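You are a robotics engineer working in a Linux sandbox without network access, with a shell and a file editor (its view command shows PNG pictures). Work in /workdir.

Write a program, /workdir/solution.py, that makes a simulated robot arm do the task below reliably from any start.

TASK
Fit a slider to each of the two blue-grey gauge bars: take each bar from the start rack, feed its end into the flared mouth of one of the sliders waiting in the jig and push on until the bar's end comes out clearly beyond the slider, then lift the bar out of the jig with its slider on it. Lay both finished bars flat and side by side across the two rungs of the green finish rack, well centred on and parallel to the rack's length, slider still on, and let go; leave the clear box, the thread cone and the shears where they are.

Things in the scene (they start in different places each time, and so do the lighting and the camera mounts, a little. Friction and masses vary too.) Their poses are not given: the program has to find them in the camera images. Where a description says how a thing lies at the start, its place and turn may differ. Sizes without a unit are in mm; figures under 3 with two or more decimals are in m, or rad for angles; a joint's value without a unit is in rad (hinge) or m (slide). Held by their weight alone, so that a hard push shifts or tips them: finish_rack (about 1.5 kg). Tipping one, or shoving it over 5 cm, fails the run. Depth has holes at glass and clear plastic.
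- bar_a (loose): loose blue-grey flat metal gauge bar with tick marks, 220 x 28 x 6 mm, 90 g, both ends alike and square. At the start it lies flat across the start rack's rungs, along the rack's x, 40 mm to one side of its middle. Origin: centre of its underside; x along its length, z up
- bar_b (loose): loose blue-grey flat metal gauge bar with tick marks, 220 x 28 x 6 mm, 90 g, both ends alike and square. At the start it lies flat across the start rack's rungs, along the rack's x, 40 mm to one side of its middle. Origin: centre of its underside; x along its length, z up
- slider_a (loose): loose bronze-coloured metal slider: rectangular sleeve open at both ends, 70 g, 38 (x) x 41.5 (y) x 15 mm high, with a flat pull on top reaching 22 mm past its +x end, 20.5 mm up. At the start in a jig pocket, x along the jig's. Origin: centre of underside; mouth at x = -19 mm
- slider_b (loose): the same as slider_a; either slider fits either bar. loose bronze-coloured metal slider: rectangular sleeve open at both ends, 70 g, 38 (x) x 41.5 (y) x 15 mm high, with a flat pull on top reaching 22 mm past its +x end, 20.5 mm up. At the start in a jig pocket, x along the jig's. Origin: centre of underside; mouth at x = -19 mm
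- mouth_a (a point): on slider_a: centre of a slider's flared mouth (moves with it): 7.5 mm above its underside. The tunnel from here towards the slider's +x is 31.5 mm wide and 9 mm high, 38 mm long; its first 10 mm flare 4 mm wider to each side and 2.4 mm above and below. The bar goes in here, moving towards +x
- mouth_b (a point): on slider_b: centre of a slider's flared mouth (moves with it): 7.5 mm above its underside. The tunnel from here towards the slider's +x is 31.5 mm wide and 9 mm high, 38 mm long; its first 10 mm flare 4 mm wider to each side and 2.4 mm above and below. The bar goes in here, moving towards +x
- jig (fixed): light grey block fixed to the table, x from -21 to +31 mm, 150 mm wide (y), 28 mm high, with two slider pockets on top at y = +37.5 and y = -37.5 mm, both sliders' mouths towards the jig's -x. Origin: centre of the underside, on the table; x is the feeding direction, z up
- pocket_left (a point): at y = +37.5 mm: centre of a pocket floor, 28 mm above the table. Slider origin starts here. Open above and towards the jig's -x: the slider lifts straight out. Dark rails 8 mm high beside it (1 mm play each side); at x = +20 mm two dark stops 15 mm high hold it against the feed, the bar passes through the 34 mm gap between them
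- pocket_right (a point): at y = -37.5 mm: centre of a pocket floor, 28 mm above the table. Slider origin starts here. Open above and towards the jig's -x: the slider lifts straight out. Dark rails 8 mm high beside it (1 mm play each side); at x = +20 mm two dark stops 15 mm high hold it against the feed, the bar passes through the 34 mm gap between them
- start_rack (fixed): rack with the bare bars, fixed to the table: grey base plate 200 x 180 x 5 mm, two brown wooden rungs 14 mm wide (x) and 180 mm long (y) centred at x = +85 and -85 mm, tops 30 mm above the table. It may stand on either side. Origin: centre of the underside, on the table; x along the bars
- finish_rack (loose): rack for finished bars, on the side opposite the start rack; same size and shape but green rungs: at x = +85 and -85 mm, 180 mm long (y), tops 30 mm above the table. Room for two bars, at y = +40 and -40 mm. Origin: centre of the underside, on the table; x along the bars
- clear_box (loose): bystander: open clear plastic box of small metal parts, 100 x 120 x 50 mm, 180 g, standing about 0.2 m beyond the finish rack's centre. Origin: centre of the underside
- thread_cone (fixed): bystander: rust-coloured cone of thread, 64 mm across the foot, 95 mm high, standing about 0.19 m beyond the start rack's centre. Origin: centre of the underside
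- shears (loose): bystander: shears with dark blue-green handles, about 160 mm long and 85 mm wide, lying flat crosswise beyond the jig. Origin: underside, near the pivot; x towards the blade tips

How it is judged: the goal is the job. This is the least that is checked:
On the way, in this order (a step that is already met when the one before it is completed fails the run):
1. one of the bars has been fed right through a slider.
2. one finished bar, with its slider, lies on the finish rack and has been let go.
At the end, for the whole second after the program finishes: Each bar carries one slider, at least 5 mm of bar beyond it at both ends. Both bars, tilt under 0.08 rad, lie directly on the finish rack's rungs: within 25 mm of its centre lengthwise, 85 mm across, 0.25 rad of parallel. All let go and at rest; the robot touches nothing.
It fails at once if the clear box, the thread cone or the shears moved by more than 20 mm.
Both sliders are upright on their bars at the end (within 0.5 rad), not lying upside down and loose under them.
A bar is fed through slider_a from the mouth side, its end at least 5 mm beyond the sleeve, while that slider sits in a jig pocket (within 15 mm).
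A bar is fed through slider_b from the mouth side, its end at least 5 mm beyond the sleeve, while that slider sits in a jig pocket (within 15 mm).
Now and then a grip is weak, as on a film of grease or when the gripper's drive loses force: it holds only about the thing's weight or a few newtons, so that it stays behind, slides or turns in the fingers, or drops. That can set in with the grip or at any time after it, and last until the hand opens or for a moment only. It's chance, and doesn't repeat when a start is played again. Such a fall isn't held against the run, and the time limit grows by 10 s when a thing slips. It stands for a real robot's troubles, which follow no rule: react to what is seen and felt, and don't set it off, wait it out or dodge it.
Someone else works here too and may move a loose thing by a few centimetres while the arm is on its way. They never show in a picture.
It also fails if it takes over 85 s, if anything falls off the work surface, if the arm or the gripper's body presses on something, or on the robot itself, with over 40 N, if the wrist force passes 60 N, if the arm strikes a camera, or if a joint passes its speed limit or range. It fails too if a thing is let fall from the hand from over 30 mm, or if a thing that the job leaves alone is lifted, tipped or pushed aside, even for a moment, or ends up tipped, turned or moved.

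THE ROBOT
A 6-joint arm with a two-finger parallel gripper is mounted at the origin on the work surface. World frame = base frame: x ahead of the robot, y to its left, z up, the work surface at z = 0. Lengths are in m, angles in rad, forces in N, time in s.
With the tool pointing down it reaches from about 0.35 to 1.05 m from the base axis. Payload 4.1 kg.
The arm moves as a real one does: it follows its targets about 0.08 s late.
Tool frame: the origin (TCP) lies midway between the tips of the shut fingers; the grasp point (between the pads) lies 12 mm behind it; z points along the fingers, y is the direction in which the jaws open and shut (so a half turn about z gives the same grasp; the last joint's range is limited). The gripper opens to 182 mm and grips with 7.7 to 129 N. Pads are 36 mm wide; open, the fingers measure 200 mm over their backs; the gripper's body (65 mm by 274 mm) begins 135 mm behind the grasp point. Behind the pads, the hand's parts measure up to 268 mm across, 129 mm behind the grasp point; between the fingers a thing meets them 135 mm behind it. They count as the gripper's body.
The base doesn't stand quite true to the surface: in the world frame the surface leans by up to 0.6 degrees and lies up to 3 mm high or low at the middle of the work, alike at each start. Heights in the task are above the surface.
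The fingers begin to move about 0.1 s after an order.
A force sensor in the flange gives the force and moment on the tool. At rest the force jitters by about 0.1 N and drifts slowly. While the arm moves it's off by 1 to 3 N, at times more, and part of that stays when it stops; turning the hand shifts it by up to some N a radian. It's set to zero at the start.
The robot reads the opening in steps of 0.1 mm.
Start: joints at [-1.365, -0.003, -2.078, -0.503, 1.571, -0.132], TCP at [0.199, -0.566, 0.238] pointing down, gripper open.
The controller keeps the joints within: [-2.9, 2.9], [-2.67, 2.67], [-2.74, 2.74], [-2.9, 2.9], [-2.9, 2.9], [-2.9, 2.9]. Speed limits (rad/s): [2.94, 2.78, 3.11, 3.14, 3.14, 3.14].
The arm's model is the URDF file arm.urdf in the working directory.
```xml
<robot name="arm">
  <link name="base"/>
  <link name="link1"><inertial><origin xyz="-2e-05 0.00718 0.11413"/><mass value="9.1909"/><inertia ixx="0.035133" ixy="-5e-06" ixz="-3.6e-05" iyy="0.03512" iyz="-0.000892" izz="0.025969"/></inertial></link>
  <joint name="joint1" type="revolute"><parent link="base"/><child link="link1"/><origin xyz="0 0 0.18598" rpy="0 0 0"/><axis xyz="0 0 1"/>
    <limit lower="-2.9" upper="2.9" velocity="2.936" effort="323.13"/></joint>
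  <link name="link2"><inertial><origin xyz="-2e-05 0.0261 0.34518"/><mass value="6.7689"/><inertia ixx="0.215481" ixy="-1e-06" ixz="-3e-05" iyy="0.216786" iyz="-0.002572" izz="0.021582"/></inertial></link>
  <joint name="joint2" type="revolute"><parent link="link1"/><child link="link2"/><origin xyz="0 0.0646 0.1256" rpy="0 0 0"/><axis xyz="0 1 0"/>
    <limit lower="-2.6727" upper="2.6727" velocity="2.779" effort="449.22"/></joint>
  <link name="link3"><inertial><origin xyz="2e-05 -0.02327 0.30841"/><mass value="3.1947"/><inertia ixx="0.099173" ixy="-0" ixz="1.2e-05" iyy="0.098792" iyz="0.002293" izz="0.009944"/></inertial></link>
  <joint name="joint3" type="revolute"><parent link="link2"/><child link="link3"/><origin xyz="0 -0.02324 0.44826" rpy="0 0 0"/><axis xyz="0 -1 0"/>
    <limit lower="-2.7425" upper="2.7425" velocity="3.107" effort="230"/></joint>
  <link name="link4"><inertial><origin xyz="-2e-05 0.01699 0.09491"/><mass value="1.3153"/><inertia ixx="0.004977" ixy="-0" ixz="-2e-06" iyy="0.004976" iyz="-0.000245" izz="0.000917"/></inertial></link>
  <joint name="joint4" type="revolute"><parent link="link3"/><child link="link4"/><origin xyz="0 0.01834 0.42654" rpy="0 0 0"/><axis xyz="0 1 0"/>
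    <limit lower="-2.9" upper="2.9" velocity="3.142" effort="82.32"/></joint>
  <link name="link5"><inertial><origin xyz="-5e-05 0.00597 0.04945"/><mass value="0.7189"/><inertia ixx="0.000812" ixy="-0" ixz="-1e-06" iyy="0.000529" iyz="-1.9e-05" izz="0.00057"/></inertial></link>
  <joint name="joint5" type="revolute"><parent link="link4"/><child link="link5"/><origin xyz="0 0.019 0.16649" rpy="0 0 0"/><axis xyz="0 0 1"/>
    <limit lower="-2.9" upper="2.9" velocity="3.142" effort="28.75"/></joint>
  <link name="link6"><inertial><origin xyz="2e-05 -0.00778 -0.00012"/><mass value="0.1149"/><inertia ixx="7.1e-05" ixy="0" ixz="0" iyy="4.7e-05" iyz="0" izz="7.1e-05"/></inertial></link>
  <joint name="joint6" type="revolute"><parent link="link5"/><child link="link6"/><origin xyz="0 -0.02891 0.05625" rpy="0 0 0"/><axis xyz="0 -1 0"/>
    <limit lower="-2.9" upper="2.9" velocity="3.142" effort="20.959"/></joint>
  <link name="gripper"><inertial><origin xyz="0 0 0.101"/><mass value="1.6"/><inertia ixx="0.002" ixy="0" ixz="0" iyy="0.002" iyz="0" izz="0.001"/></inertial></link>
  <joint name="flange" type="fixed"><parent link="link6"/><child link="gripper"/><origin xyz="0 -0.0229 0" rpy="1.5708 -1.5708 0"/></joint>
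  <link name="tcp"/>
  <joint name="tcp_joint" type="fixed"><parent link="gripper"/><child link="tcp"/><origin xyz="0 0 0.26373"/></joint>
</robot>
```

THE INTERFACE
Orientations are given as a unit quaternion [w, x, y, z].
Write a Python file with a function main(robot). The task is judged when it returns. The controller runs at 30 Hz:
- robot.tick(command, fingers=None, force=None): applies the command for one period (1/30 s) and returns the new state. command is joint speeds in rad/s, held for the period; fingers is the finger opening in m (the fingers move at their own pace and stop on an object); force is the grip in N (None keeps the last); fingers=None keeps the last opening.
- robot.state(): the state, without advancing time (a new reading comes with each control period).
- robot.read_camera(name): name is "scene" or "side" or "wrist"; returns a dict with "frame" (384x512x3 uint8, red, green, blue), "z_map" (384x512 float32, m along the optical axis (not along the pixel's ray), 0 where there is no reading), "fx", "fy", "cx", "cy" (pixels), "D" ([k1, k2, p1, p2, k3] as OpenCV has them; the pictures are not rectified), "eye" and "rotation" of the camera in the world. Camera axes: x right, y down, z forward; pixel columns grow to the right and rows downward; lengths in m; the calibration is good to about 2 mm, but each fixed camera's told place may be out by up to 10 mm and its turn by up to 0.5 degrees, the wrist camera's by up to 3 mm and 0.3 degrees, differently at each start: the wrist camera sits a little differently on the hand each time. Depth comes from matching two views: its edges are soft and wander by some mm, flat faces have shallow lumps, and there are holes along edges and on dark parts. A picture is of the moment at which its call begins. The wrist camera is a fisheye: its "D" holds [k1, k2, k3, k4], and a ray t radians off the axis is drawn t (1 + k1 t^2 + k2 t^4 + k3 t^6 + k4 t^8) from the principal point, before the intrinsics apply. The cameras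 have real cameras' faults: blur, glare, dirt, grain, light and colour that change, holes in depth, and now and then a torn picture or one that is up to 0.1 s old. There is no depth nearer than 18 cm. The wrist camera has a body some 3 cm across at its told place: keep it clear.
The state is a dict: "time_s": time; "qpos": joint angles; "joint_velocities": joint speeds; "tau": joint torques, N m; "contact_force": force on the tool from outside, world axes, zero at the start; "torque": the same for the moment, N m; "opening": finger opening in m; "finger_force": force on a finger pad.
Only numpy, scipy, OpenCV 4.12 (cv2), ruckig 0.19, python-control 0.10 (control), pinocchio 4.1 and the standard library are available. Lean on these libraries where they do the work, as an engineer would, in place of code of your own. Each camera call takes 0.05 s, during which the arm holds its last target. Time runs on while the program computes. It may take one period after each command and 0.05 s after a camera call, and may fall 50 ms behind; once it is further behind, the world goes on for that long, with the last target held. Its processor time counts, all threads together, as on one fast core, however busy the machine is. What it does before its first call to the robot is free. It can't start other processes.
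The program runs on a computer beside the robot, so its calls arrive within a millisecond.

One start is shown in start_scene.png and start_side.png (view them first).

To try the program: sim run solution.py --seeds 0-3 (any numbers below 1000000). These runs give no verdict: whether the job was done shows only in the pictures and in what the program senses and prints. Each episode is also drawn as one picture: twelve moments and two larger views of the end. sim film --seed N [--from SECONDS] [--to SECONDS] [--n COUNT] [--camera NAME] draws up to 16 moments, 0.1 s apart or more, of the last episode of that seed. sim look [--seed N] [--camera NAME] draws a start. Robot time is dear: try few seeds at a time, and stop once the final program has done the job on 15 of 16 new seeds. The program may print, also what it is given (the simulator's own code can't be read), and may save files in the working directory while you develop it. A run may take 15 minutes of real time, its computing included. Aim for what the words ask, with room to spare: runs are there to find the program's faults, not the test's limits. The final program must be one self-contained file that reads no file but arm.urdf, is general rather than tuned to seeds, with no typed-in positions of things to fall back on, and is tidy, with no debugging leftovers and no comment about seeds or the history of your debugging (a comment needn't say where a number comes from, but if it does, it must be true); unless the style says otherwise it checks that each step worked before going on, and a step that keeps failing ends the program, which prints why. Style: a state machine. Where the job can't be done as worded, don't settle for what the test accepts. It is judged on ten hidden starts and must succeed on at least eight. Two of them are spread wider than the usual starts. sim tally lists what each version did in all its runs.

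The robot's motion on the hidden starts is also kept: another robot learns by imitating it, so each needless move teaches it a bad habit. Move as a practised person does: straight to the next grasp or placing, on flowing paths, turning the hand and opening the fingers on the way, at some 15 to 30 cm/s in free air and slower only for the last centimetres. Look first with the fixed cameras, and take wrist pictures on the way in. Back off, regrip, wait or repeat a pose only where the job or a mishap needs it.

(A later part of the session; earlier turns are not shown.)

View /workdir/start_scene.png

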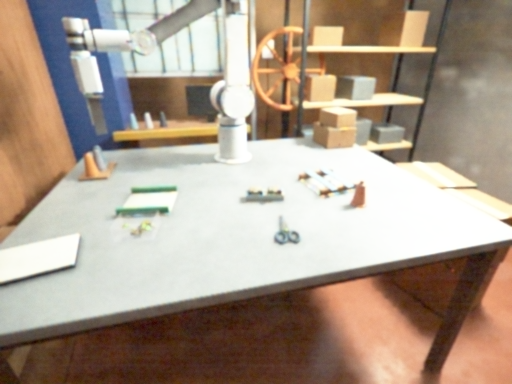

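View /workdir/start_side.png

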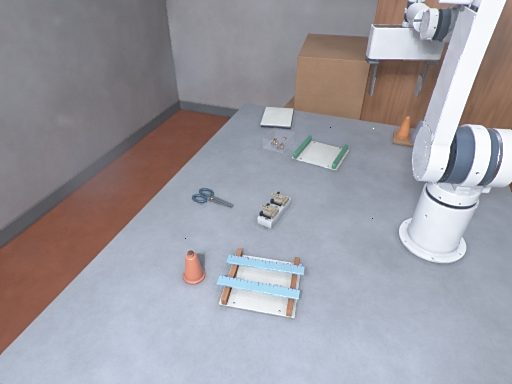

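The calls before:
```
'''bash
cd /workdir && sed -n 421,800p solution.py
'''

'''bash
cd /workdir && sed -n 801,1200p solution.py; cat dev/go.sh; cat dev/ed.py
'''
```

```text
class Servo:
    """Turns joint references into speed commands, leading them by what dry friction would cost.

    Left alone, a joint that reverses trails by some 10 mrad, several mm at the hand.
    The gains and frictions were fitted to logged joint torques.
    """
    STIFFNESS = np.array([6200, 7300, 3340, 1290, 480, 378.0])
    DAMPING = np.array([336, 373, 158, 26, 8, 5.3])
    FRICTION = np.array([30.3, 23.4, 18.3, 5.9, 1.6, 1.2])
    DELAY = np.array([0.017, 0.019, 0.018, 0.046, 0.05, 0.054])
    LAG = 0.08

    def __init__(self, kinematics, state):
        self.kinematics = kinematics
        self.target = np.array(state["qpos"])
        self.speed = np.zeros(6)
        self.integral = np.zeros(6)
        self.time = state["time_s"]
        self.history = deque([(self.time, self.target)], maxlen=12)

    def command(self, reference, state):
        now, q = state["time_s"], state["qpos"]
        last = self.history[-1][1]
        if now - self.time > DT / 2:    # the target was held, as during a camera call
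            self.speed = np.zeros(6)
            self.history.append((now, last))
        times, references = zip(*self.history)
        error = np.array([np.interp(now - self.LAG, times, track) for track in np.transpose(references)]) - q
        # The drive's own integral term is what is left of its torque.
        integral = (state["tau"] - self.kinematics.gravity(q) + self.DAMPING * state["joint_velocities"]
                    - self.STIFFNESS * (self.target - self.DELAY * self.speed - q))
        self.integral += 0.3 * (integral - self.integral)
        friction = self.FRICTION * np.tanh(((reference - last) / DT + 8 * error) / 0.012)
        lead = np.clip((friction - self.integral) / self.STIFFNESS + 0.3 * error, -0.013, 0.013)
        self.speed = np.clip((reference + lead - self.target) / DT, -2.0, 2.0)
        self.target = self.target + self.speed * DT
        self.time = now + DT
        self.history.append((self.time, reference))
        return self.speed


class Arm:
    """Jerk-limited motion of the hand. Going across and going up or down are aimed separately and overlap.

    The axes are: along the way, across it, z, yaw and pitch.
    """

    def __init__(self, robot, kinematics):
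        self.robot, self.kinematics = robot, kinematics
        self.state = robot.state()
        self.servo = Servo(kinematics, self.state)
        self.fingers = None
        self.watch = None       # called after each period; may raise a Mishap
        self.ruckig, self.plan, self.next = Ruckig(5, DT), InputParameter(5), OutputParameter(5)
        self.plan.max_velocity = [FAST, GENTLE, GENTLE, 1.0, 0.5]
        self.plan.max_jerk = [4.0, 4.0, 7.0, 15.0, 10.0]
        self.freeze()
        self.vertically(self.position[2])

    @property
    def hand(self):
        """Where the hand is."""
        return self.kinematics.hand(self.state["qpos"])

    @property
    def force(self):
        return np.array(self.state["contact_force"])

    @property
    def position(self):
        """Where the hand is told to be: x, y, z, yaw, pitch."""
        return self.axes @ self.plan.current_position

    @property
    def gap(self):
        """The distance still to go across."""
        return np.linalg.norm(np.subtract(self.plan.target_position, self.plan.current_position)[:2])

    @property
    def drop(self):
        """The distance still to go up or down."""
        return abs(self.plan.target_position[2] - self.plan.current_position[2])

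    def freeze(self):
        """Stop at once, where the hand is."""
        self.q = np.array(self.state["qpos"])
        self.axes = np.eye(5)
        self.plan.synchronization = Synchronization.No
        self.plan.current_position = self.plan.target_position = coords(self.hand)
        self.plan.current_velocity = self.plan.current_acceleration = np.zeros(5)

    def brake(self):
        """Come smoothly to rest."""
        velocity = np.array(self.plan.current_velocity)
        self.plan.synchronization = Synchronization.No
        self.plan.target_position = self.plan.current_position + velocity * (
            np.abs(velocity) / self.plan.max_acceleration / 2 + 0.1)

    def across(self, goal, speed=FAST, heading=None):
        """Aim at a pose's x, y and turn: in a straight line, or along a heading that is joined first."""
        here, there = self.position, coords(goal)
        there[2] = self.plan.target_position[2]
        way = there - here
        duration = np.hypot(way[0], way[1]) / speed if heading is None else 0.0
        axes = np.eye(5)
        axes[:3, :3] = frame(yaw=np.arctan2(way[1], way[0]) if heading is None else heading).rotation
        plan, change = self.plan, axes.T @ self.axes
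        plan.current_position = change @ plan.current_position
        plan.current_velocity = change @ plan.current_velocity
        plan.current_acceleration = change @ plan.current_acceleration
        self.slacken()
        plan.target_position = axes.T @ there
        turning = np.clip(np.abs(way[3:]) / max(duration - 0.2, 0.2), 0.1, 1.0)
        plan.max_velocity = [speed, speed, plan.max_velocity[2], *turning]
        self.axes = axes

    def vertically(self, z, speed=GENTLE, acceleration=0.9):
        plan = self.plan
        plan.target_position = np.r_[plan.target_position[:2], z, plan.target_position[3:]]
        plan.max_velocity = np.r_[plan.max_velocity[:2], speed, plan.max_velocity[3:]]
        plan.max_acceleration = [0.7, 0.5, acceleration, 2.5, 1.5]
        self.slacken()

    def sink(self, z):
        """Aim down at a height, braking as softly as still stops there."""
        self.vertically(z)
        self.run(until=lambda: self.plan.current_velocity[2] <= 0)
        trajectory = Trajectory(5)
        for acceleration in (0.25, 0.35, 0.5, 0.7, 0.9):
            self.vertically(z, GENTLE, acceleration)
            self.ruckig.calculate(self.plan, trajectory)
            if trajectory.position_extrema[2].min > z - 1e-5:
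                break

    def slacken(self):
        """Replanning from exactly on a limit can make Ruckig miss the quickest profile."""
        self.plan.current_velocity = np.multiply(self.plan.current_velocity, 0.999)
        self.plan.current_acceleration = np.multiply(self.plan.current_acceleration, 0.999)

    def ease_to(self, goal):
        """From rest, go slowly to a pose with all axes in step."""
        self.across(goal, FEED)
        self.vertically(goal.translation[2], FEED / 2)
        self.plan.synchronization = Synchronization.Phase
        self.run()
        self.plan.synchronization = Synchronization.No

    def land(self, z, feel=0.0):
        """Go down to a height, feeling the way over the given last stretch; stop there or on touching."""
        calm = self.force[2]

        def touching():
            return self.position[2] < z + feel + 0.003 and self.force[2] > calm + 6.0

        self.sink(z + feel)
        self.run(until=lambda: self.drop < 0.002)
        self.watch = None
        self.run(until=touching)
        if feel:
            self.vertically(z, FEEL)
            self.run(until=touching)
        if touching():
            self.freeze()
            self.vertically(self.position[2] + 0.0007)

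    def step(self):
        """One control period. True once the aim is reached."""
        result = self.ruckig.update(self.plan, self.next)
        self.next.pass_to_input(self.plan)
        q = self.kinematics.joints(frame(*self.position), self.q)
        if not self.kinematics.within_limits(q, 0.015):
            raise Mishap("the way leads out of the arm's reach", None)
        self.q = q
        command = self.servo.command(q, self.robot.state())
        self.state = self.robot.tick(command, fingers=self.fingers, force=GRIP_FORCE)
        if self.watch:
            self.watch()
        return result == Result.Finished

    def run(self, until=lambda: False):
        """Move on until the condition holds or the aim is reached."""
        while not until() and not self.step():
            pass

    def wait(self, seconds, until=lambda: False):
        for _ in range(round(seconds / DT)):
            if until():
                break
            self.step()

    def reaches(self, hand, margin=0.08):
        x, y, _, yaw, _ = coords(hand)
        swing = np.arctan2(y, x) - np.arctan2(self.position[1], self.position[0])
        q = self.kinematics.joints(hand, self.q + (swing, 0, 0, 0, 0, swing - yaw + self.position[3]), rounds=8)
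        return self.kinematics.within_limits(q, margin) and apart(self.kinematics.hand(q), hand) < 1e-4


# ---------------------------------------------------------------------------- the job

def finger_room(lean):
    """How far behind a slider's centre the pads' centre must be for the fingers to clear it and the jig."""
    return JIG_BACK + PAD_WIDTH / 2 / np.cos(lean) + 0.012 * abs(np.tan(lean)) + 0.006


@dataclass
class Grasp:
    hand: pin.SE3           # in the bar's frame
    touch: bool = False     # the fingertips feel for what the bar lies on


class Job:
    """The state machine. Each state is a method that returns the next state's name.

    survey -> pick -> align -> push -> place -> inspect -> pick (second bar) ... -> done.
    After a mishap: back_out, restage, regrip or search.
    """
    TRIES = 4

    def __init__(self, robot, kinematics):
        self.robot = robot
        self.arm = Arm(robot, kinematics)
        self.cameras = {}
        self.start = self.finish = self.jig = None
        self.tall = None            # points of things that reach the cruising height
        self.side = 0.0             # sign of the jig's y towards the start rack
        self.finished = 0           # bars done
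        self.jig_measured = False
        self.bar = None             # the bar being worked on, as last seen lying
        self.other = None           # the other bar
        self.home = None            # the place on the start rack that the bar came from
        self.grasp = None
        self.held = None            # the bar in the hand, in the hand's frame
        self.gripped = None         # its pose there when the fingers had just closed
        self.faltered = False       # the fingers have lost force since then
        self.squint = []            # y and yaw at which held bars have been seen
        self.tail_up = 0.0          # pitch of the bar during the feed

    def run(self):
        state, failures = "survey", Counter()
        while state != "done":
            self.report(state)
            try:
                state = getattr(self, state)()
            except Mishap as mishap:
                self.report(f"{state} failed: {mishap}")
                failures[state, self.finished] += 1
                self.arm.watch = None
                self.arm.brake()
                if mishap.then is None or failures[state, self.finished] >= self.TRIES:
                    self.arm.wait(0.5)
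                    self.report(f"giving up in {state}: {mishap}")
                    return
                state = state if mishap.then == "again" else mishap.then
        self.report("done: both bars lie on the finish rack with their sliders on")

    def report(self, text):
        print(f"{self.robot.state()['time_s']:5.1f} s  {text}")

    # ------------------------------------------------------------------------ states

    def survey(self):
        """Find the layout. Bars, pockets and places are used in the order that keeps the feed lanes clear."""
        known = {}
        for name in ("side", "scene"):
            if len(known) < 3:
                picture = self.shoot(name, (0.6, 0.0), 0.7)
                find_layout(picture, known)
        if len(known) < 3:
            raise Mishap(f"the fixed cameras show only {sorted(known)}", "again")
        self.start, self.finish, self.jig = known["start"], known["finish"], known["jig"]
        tall = picture.valid & (picture.height > 0.065) & (picture.height < 0.13)
        self.tall = picture.points[cv2.medianBlur(tall.astype("u1"), 3).astype(bool) & tall]
        self.side = np.sign(self.jig.actInv(self.start).translation[1])
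        self.home = self.start * frame(y=-self.side * SLOT_Y)
        self.bar, self.other = Bar(self.home), Bar(self.start * frame(y=self.side * SLOT_Y))
        return "pick"

    def pick(self):
        """Take the bar from wherever it lies."""
        arm = self.arm
        arm.fingers = OPENING
        self.tail_up = 0.02 if self.lane_crosses_rung() else 0.0

        def sight(picture):
            bar = self.identify(find_bars(picture, coords(self.bar.pose)[3], 0.6), self.bar.pose, 0.07)
            if bar is None:
                return None
            shift = np.abs(coords(self.bar.pose.actInv(bar.pose)))
            self.bar = bar
            if self.grasp is None or np.any(shift > (0.008, 0.008, 0.008, 0.08, 0.05)):
                self.grasp = self.choose_grasp(picture)
            return bar.pose * self.grasp.hand

        goal = self.approach(self.bar.pose * (self.grasp or self.choose_grasp()).hand, sight, "the bar", "search")
        if self.grasp.touch:
            arm.land(goal.translation[2], feel=0.006)
            arm.wait(0.2)
        arm.run(until=lambda: arm.drop < 0.001 and arm.gap < 0.001)
        arm.watch, arm.fingers, self.grasp = None, 0.0, None
        arm.wait(0.8, until=self.holding)
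        if not self.holding():
            raise Mishap(f"the fingers closed to {arm.state['opening'] * 1000:.0f} mm", "search")
        if not self.examine():
            raise Mishap("no bar is to be seen between the fingers", "search")
        self.gripped, self.faltered = self.held.pose, False
        if self.in_pocket(arm.hand * self.held.pose):
            self.guard(20.0, "search")
            arm.ease_to(self.in_lane(self.behind_slider()))
            return "push"
        self.lift()
        return "align" if self.held.slider is None else "place"

    def align(self):
        """Bring the bar's end before the slider's mouth."""
        arm = self.arm

        def check_grip():
            if self.slipped():
                raise Mishap("the bar has slipped in the fingers", "restage")
            if self.feed_end() > SLIDER_LIMIT - 0.002 or not arm.reaches(self.in_lane(ENTRY), 0.025):
                raise Mishap("this grip will not do for feeding", "restage")

        def sight(picture):
            self.measure_hold(picture)
            check_grip()
            both = self.finished == 0 and not self.jig_measured
            jig = find_sliders(picture, self.jig, [self.pocket, -self.pocket] if both else [self.pocket], both)
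            if jig is None:
                return None
            self.jig = jig
            return self.in_lane(ENTRY)

        check_grip()
        self.approach(self.in_lane(ENTRY), sight, "the slider", "restage")
        arm.run(until=lambda: arm.drop < 0.002)
        goal = self.in_lane(ENTRY)
        seen = sight(self.look())
        if seen is not None and np.linalg.norm(seen.translation - goal.translation) > 0.002:
            arm.run()
            sight(self.look())
        self.jig_measured = True
        return "push"

    def push(self):
        """Feed the bar through the slider and lift both out of the jig."""
        arm = self.arm
        self.guard(12.0, "back_out")
        goal = self.in_lane(min(self.feed_end(), self.behind_slider()))
        arm.across(goal, FEED, heading=coords(self.jig)[3])
        arm.vertically(goal.translation[2])
        arm.run()
        if not self.examine(loaded=True) or self.held.slider > SLIDER_LIMIT + 0.015:
            raise Mishap("the bar's end has not come through the slider", "back_out")
        if self.slipped() or self.held.slider > SLIDER_LIMIT + 0.005:
            raise Mishap("the bar has slipped during the feed", "regrip")
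        self.lift()
        return "place"

    def place(self):
        """Lay the bar on the finish rack, its slider between the rungs."""
        arm = self.arm

        def hand_for(setback):
            return self.hand_to_lay(self.finish * frame(-setback, self.free_slot(), 0.0004))

        def setback():
            return max(0.002, self.held.slider - SLIDER_LIMIT + 0.007)

        def sight(picture):
            slider = self.held.slider
            self.measure_hold(picture)
            if self.held.slider is None:
                self.held.slider = slider
            rack = find_finish_rack(picture, self.finish)
            if rack is None:
                return None
            self.finish = rack
            return hand_for(setback())

        goal = self.approach(hand_for(setback()), sight, "the finish rack", "again")
```

```text
        self.guard(18.0, "search")
        if setback() > 0.012:       # the slider has slid outwards: let the far rung hold it back
            arm.sink(goal.translation[2] + 0.002)
            arm.run()
            goal = hand_for(max(0.002, self.feed_end() - SLIDER_LIMIT - 0.004))
            self.guard(8.0, "search")
            arm.across(goal, FEED)
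            arm.run()
        arm.land(goal.translation[2])
        self.let_go()
        return "inspect"

    def inspect(self):
        """On the way up, check how the finished bars lie."""
        arm = self.arm
        self.rise()
        for _ in range(3):
            picture = self.look()
            self.finish = find_finish_rack(picture, self.finish) or self.finish
            bar = self.identify(find_bars(picture, coords(self.finish)[3], 0.6), self.bar.pose, 0.05)
            if bar and self.well_laid(bar):
                break
            arm.wait(0.2)
        else:
            raise Mishap("the bar does not lie as it should", "search")
        if self.finished == 0:
            self.finished = 1
            self.home = self.start * frame(y=self.side * SLOT_Y)
            self.bar, self.other = self.other, bar
            return "pick"
        if not self.well_laid(self.other):
            self.bar, self.other = self.other, bar
            raise Mishap("the other bar has been shifted", "search")
        arm.run()
        return "done"

    def back_out(self):
        """Draw the bar back out of the slider."""
        arm = self.arm
        self.guard(25.0, "search")
        arm.across(arm.hand * self.held.pose * frame(self.behind_slider() - ENTRY) * self.held.pose.inverse(), FEED)
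        arm.run()
        if not self.examine():
            raise Mishap("the bar is out of sight", "restage")
        if self.held.slider is not None:        # it has come along
            return "push"
        return "restage" if self.slipped() else "align"

    def restage(self):
        """Lay the bare bar back on the start rack, to take a fresh grip."""
        def sight(picture):
            self.measure_hold(picture)
            x, y, _, yaw, _ = coords(self.home)
            return self.hand_to_lay(picture.level(x, y, RACKED_HEIGHT + 0.0004, yaw))

        goal = self.approach(self.hand_to_lay(self.home), sight, "the start rack", "again")
        self.guard(18.0, "search")
        self.arm.land(goal.translation[2])
        return "regrip"

    def regrip(self):
        """Let go of the bar where it rests. In the jig nothing holds up its tail, so that is lowered first."""
        arm = self.arm
        if self.in_pocket(arm.hand * self.held.pose):
            tail_down = self.lane(0) * frame(z=0.001, pitch=-0.14 - self.tail_up) * frame(-self.behind_slider())
            self.guard(20.0, "search")
            arm.ease_to(self.hand_to_lay(tail_down))
        self.let_go()
        self.rise()
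        return "pick"

    def search(self):
        """Go up and find the bar again."""
        arm = self.arm
        if self.held and self.holding():
            self.rise()
            self.examine()
            return "restage" if self.held.slider is None else "place"
        self.let_go()
        self.rise()
        x, y, _, yaw, _ = coords(self.bar.pose)
        for back, height in ((0.03, 0.15), (0.09, 0.24)):
            view = frame(x, y, height, np.clip(yaw, -1.2, 1.2)) * frame(-back)
            view.translation[:2] *= max(1, 0.4 / np.linalg.norm(view.translation[:2]))
            arm.vertically(height, FAST)
            arm.run(until=lambda: arm.position[2] > 0.11)
            arm.across(view)
            arm.run()
            picture = self.look(radius=2 * height)
            bar = self.identify(find_bars(picture, coords(view)[3], np.pi / 2), self.bar.pose, 0.4)
            if bar:
                break
        else:
            raise Mishap("the bar is nowhere to be seen", "again")
        if not bar.upright:
            raise Mishap("the bar lies with its slider upside down", "again")
        if bar.slider is not None and bar.slider < -0.01:
            bar = Bar(bar.pose * frame(yaw=np.pi), -bar.slider)
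        self.bar = bar
        self.finish = find_finish_rack(picture, self.finish) or self.finish
        if self.well_laid(bar):
            return "inspect"
        self.grasp = self.choose_grasp(picture)
        return "pick"

    # ------------------------------------------------------------------------ looking and feeling

    def shoot(self, name, centre, radius):
        shot = self.robot.read_camera(name)
        if name not in self.cameras:
            self.cameras[name] = Camera(shot)
        return Picture(self.cameras[name], shot, centre, radius)

    def look(self, radius=0.26):
        """A wrist picture of what lies under and ahead of the hand."""
        self.arm.state = self.robot.state()
        return self.shoot("wrist", (self.arm.hand * frame(0.06)).translation, radius)

    def identify(self, bars, expected, reach):
        """Of the bars seen, the one being worked on, or None. Keeps track of the other one."""
        bars = sorted(bars, key=lambda bar: apart(bar.pose, expected) - apart(bar.pose, self.other.pose))
        if len(bars) == 2 or (bars and apart(bars[0].pose, self.other.pose) < min(0.05, apart(bars[0].pose, expected))):
            self.note_other(bars.pop())
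        return bars[0] if bars and apart(bars[0].pose, expected) < reach else None

    def note_other(self, bar):
        if apart(bar.pose, self.other.pose) < 0.1:
            self.other = Bar(bar.pose, self.other.slider if bar.slider is None else bar.slider)

    def measure_hold(self, picture):
        """Measure how the bar sits in the hand. False if the picture does not show it."""
        hand, seen = self.arm.hand, False
        for bar in find_bars(picture, coords(hand)[3], 0.2):
            _, y, z = bar.pose.actInv(hand * frame(z=0.012)).translation
            if abs(y) < 0.010 and abs(z) < 0.025:
                # The pads centre and square the bar, so what is seen of y and yaw is the camera's own error.
                x, y, z, yaw, pitch = coords(hand.actInv(bar.pose))
                self.squint.append((y, yaw))
                y, yaw = np.median(self.squint, axis=0)
                self.held, self.bar, seen = Bar(frame(x, y, z, yaw, pitch), bar.slider), bar, True
                print("   held", np.round(coords(self.held.pose) * 1000, 1), self.held.slider)
            else:
                self.note_other(bar)
        return seen

    def examine(self, loaded=False):
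        """Measure the hold, allowing for a spoilt picture or two."""
        for _ in range(3):
            if self.measure_hold(self.look()) and not (loaded and self.held.slider is None):
                return True
            self.arm.wait(0.1)
        return False

    def holding(self):
        return abs(self.arm.state["opening"] - BAR_WIDTH) < 0.0015 and self.arm.state["finger_force"] > 0.2

    def slipped(self):
        """Whether the grip is not to be trusted. A shift during a loss of force that has passed is put up with."""
        if self.arm.state["finger_force"] < GRIP_FORCE / 2:
            return True
        x, _, z, _, pitch = np.abs(coords(self.gripped.actInv(self.held.pose)))
        if x < 0.004 and z < 0.003 and pitch < 0.03:
            return False
        _, _, tip, _, lean = coords(self.held.pose.inverse())
        if self.faltered and x < 0.006 and pitch < 0.1 and PAD_WIDTH / 2 * abs(np.sin(lean)) - tip > SHALLOW:
            self.gripped, self.faltered = self.held.pose, False
            return False
        return True

    def well_laid(self, bar):
        x, y, z, yaw, pitch = coords(self.finish.actInv(bar.pose))
        print("   laid", np.round(np.array([x, y, z, yaw, pitch]) * 1000, 1), bar.slider)
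        return (bar.slider is not None and bar.upright and abs(x + bar.slider) < SLIDER_LIMIT + 0.005 and abs(x) < 0.016
                and abs(y) < 0.075 and abs(z) < 0.004 and abs(wrap(yaw, np.pi)) < 0.12 and abs(pitch) < 0.03)

    def guard(self, limit, then):
        """From now on, stop on a force over the limit and notice an empty hand."""
        arm, calm = self.arm, self.arm.force

        def watch():
            self.faltered |= arm.state["finger_force"] < GRIP_FORCE / 2
            if self.held and arm.state["opening"] < BAR_WIDTH - 0.005:
                self.bar = Bar(arm.hand * self.held.pose, self.held.slider)
                raise Mishap("the bar has left the fingers", "search")
            if np.linalg.norm(arm.force - calm) > limit:
                arm.freeze()
                raise Mishap(f"an unexpected force of {np.linalg.norm(arm.force - calm):.0f} N", then)

        arm.watch = watch

    # ------------------------------------------------------------------------ geometry

    @property
    def pocket(self):
        """The y of the pocket in use: first the one away from the start rack."""
        return self.side * POCKET_Y * (1 if self.finished else -1)

    def lane(self, behind):
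        """The bar's pose in the feed lane with its centre this far behind the slider's."""
        return self.jig * frame(0, self.pocket, 0.0004, 0, self.tail_up) * frame(-behind)

    def in_lane(self, behind):
        return self.lane(behind) * self.held.pose.inverse()

    def behind_slider(self):
        return -self.lane(0).actInv(self.arm.hand * self.held.pose).translation[0]

    def feed_end(self):
        """How near the fingers let the bar's centre come to the slider's."""
        x, _, _, _, lean = coords(self.held.pose.inverse())
        return max(SLIDER_SEAT, x + finger_room(lean) - 0.002)

    def in_pocket(self, pose):
        """Whether a bar's end is in, or through, the slider in the pocket."""
        pocket = pose.actInv(self.lane(0))
        x, y, z, yaw, _ = coords(pocket)
        return 0 < x < (BAR_LENGTH + SLEEVE_LENGTH) / 2 + 0.004 and abs(y) < 0.007 and abs(z) < 0.012 and abs(yaw) < 0.15

    def lane_crosses_rung(self):
        """Whether the fingers pass over a rung while feeding, so that they must stay above it."""
        rungs = grid([-RUNG_X, RUNG_X], np.linspace(-RUNG_LENGTH / 2, RUNG_LENGTH / 2, 19)).reshape(-1, 3)
        for rack, berth in ((self.start, 0.045), (self.finish, 0.07)):      # the finish rack may yet be moved
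            x, y, _ = to_local(self.lane(0), to_world(rack, rungs)).T
            if np.any((x < 0) & (x > -0.2) & (np.abs(y) < berth)):
                return True
        return False

    def free_slot(self):
        """The y at which to lay the bar on the finish rack: the far side first, then beside the other bar."""
        if not self.finished:
            return -self.side * SLOT_Y
        taken = self.finish.actInv(self.other.pose).translation[1]
        return -np.sign(taken) * max(SLOT_Y, 0.064 - abs(taken))

    def hand_to_lay(self, pose):
        """The hand's pose for laying the bar down. Tilt that the wrist cannot undo, the rungs take out."""
        pads = pose * self.held.pose.inverse() * frame(z=0.012)
        x, y, z, yaw, pitch = coords(pads)
        for lean in np.linspace(np.clip(pitch, -0.3, 0.6), 0.4, 8):
            hand = frame(x, y, z, yaw, lean) * frame(z=-0.012)
            if self.arm.reaches(hand, 0.03):
                return hand
        raise Mishap("the rack is out of reach", None)

    def choose_grasp(self, picture=None):
        """Grip near the balance and behind the slider, leaning out as far as the elbow needs, where the fingers fit."""
        arm, bar = self.arm, self.bar
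        feeding = bar.slider is None or self.in_pocket(bar.pose)
        depth = SHALLOW if self.tail_up and feeding else DEEP
        onward = self.lane(ENTRY + 0.01) if bar.slider is None else self.lane(SLIDER_SEAT) if feeding else self.finish
        for lean in np.arange(0, 0.6, 0.05):
            seat = SLIDER_SEAT if bar.slider is None else min(SLIDER_SEAT, bar.slider)
            hand = frame(seat - finger_room(lean), 0, PAD_WIDTH / 2 * np.sin(lean) - depth, 0, lean)
            if arm.reaches(onward * hand) and arm.reaches(bar.pose * hand):
                break
        else:
            raise Mishap("the bar or the feed lane is out of reach", None)
        if picture is None:
            return Grasp(hand)
        fingers = picture.valid & (picture.points[..., 2] > arm.hand.translation[2] - 0.015)
        around = picture.points[picture.valid & ~cv2.dilate(fingers.astype("u1"), np.ones((11, 11))).astype(bool)]
        around = to_local(bar.pose, around[np.linalg.norm(around - bar.pose.translation, axis=1) < 0.13])
        around = around[(np.abs(around[:, 1]) > BAR_WIDTH / 2 + 0.006) & (np.abs(around[:, 1]) < 0.042)]
        options = []
        for along in (0, -0.01, -0.02, -0.03, -0.045) + ((0.02, 0.04) if bar.slider is None else ()):
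            for aside in (0, 0.005, -0.005):
                x, y, z = to_local(frame(along, aside) * hand, around).T
                under = np.sort(z[(np.abs(x) < PAD_WIDTH / 2 + 0.003) & (np.abs(y) < OPENING / 2 + FINGER_THICKNESS + 0.003)])
                raised = max(0.0, under[-8] + 0.003) if len(under) >= 8 else 0.0
                cost = raised + 0.1 * abs(along) + 0.2 * abs(aside) + 0.004 * (along > 0)
                options.append((cost, along, aside, raised))
        _, along, aside, raised = min(options)
        print("   grasp", lean, along, aside, raised)
        if raised > depth + 0.005:
            raise Mishap("there is no room for the fingers beside the bar", "search")
        nearer = 0.004 if raised > max(0.0, depth - 0.008) else 0.0     # when every millimetre of grip counts
        return Grasp(frame(along, aside, raised - nearer) * hand, touch=raised > 0)

    def cruise_height(self, goal=None):
        """The hand's height at which it and the bar clear what stands on the way to the goal."""
        here = self.arm.position
        way = np.linspace(here, here if goal is None else coords(goal), 12)
        z, half = CRUISE + 0.01, 0.03
        if self.held:
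            ends = to_world(self.held.pose, np.array([[BAR_LENGTH / 2, 0, 0], [-BAR_LENGTH / 2, 0, 0]]))
            z = CRUISE - min(to_world(frame(pitch=pitch), ends)[:, 2].min() for pitch in way[(0, -1), 4])
            half = BAR_LENGTH / 2
        for x, y, _, yaw, _ in way:
            if np.any((np.abs(to_local(frame(x, y, 0, yaw), self.tall)[:, :2]) < (half + 0.015, 0.045)).all(1)):
                return z + 0.045
        return z

    # ------------------------------------------------------------------------ moves

    def rise(self):
        """Start going up; returns when the fingers are clear of the bar, or the bar of its seat."""
        arm = self.arm
        self.guard(18.0, "search")
        clear = arm.position[2] + 0.016
        arm.vertically(max(self.cruise_height(), arm.position[2]))
        arm.run(until=lambda: arm.position[2] > clear)

    def lift(self):
        """Take up the bar and check that it comes along. If it slips, put it back for a fresh grip."""
        arm = self.arm
        z, loaded = arm.position[2], self.held.slider is not None
        self.rise()
        if not self.examine(loaded=loaded) or self.slipped():
            arm.land(z)
            raise Mishap("the bar has slipped on being lifted", "regrip")

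    def let_go(self):
        arm = self.arm
        if self.held and self.holding():
            self.bar = Bar(arm.hand * self.held.pose, self.held.slider)
        arm.watch, arm.fingers, self.held = None, OPENING, None
        arm.wait(0.6, until=lambda: arm.state["opening"] > BAR_WIDTH + 0.006)

    def approach(self, goal, sight, what, unseen):
        """Cross to above a hand pose and start down to it, once two wrist pictures on the way in agree on it.

        `sight` turns a picture into the corrected pose, or None. Returns the last of them.
        """
        arm = self.arm
        self.guard(20.0, "search")
        here, there = arm.position[:2], goal.translation[:2]
        way = there - here
        cruise = self.cruise_height(goal)
        sinking = (arm.position[2] - cruise) * FAST / max(np.linalg.norm(way), 0.01)
        arm.vertically(cruise, np.clip(sinking, 0.03, GENTLE) if sinking > 0 else GENTLE)
        arm.run(until=lambda: arm.position[2] > cruise - (0.032 if self.held else 0.055))
        nearest = here + np.clip(-here @ way / (way @ way + 1e-9), 0, 1) * way
        room = min(0.45, np.linalg.norm(here), np.linalg.norm(there))
        if np.linalg.norm(nearest) < room - 0.02:      # swing round the base
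            yaw, pitch = (arm.position[3:] + coords(goal)[3:]) / 2
            arm.across(frame(*(nearest * (room + 0.03) / np.linalg.norm(nearest)), 0, yaw, pitch))
            arm.run(until=lambda: arm.gap < 0.12)
        arm.across(goal)
        arm.run(until=lambda: arm.gap < 0.035 and abs(arm.position[3] - coords(goal)[3]) < 0.2)
        last = None
        for _ in range(6):
            seen = sight(self.look())
            print("   seen", None if seen is None else np.round(coords(seen) * 1000, 1))
            if seen is None:
                arm.vertically(max(arm.position[2], goal.translation[2] + 0.035))
                arm.wait(0.25)
                continue
            first = last is None
            agreed = not first and np.all(np.abs(coords(seen) - coords(last)) < (0.004, 0.004, 0.002, 0.03, 0.03))
            goal = last = seen
            z = goal.translation[2]
            arm.across(goal)
            if agreed:
                arm.sink(z)
                self.guard(10.0, "search")
                return goal
            if first:
                arm.run(until=lambda: arm.gap < 0.022)
                arm.vertically(z)
                arm.run(until=lambda: arm.gap < 0.003 or arm.drop < 0.038)
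            else:
                arm.vertically(z + 0.032)
                arm.run(until=lambda: arm.gap < 0.002 and arm.drop < 0.003)
        raise Mishap(f"no steady sight of {what}", unseen)


KINEMATICS = Kinematics()


def main(robot):
    Job(robot, KINEMATICS).run()
#!/bin/bash
sim run ${2:-dev/rec.py} --seeds $1 > /workdir/dev/last.txt; cat /workdir/dev/last.txt >> /workdir/dev/all.txt
python3 - <<'P'
import re
cur=[]
def flush():
    global cur
    if cur:print('   ',' | '.join(cur));cur=[]
for l in open('/workdir/dev/last.txt'):
    t=l.strip()
    if t.startswith(('held','printed')) or 'drawn' in t:continue
    if t.startswith('seen'):cur.append('None' if 'None' in t else 's');continue
    m=re.fullmatch(r'([\d.]+) s  (\w+)',t)
    if m:cur.append(m[2]+' '+m[1]);continue
    if t.startswith('grasp') and t.endswith(' 0 0 0.0'):cur.append('lean '+t.split()[1][:4]);continue
    if t.startswith('laid'):cur.append(re.sub(r'(\d\.\d{3})\d+',r'\1',re.sub(' +',' ',t)));continue
    flush();print(l.rstrip().replace('(forces smoothed over 0.04 s; joint_speed as a share of its limit)',''))
P
class Ed:
    def __init__(s,f='/workdir/solution.py'):s.f=f;s.s=open(f).read()
    def rep(s,a,b):
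        assert s.s.count(a)==1,(s.s.count(a),a);s.s=s.s.replace(a,b)
    def between(s,a,b,new):
        assert s.s.count(a)==1,a
        i=s.s.index(a);j=s.s.index(b,i);s.s=s.s[:i]+new+s.s[j:]
    def save(s):open(s.f,'w').write(s.s)
```

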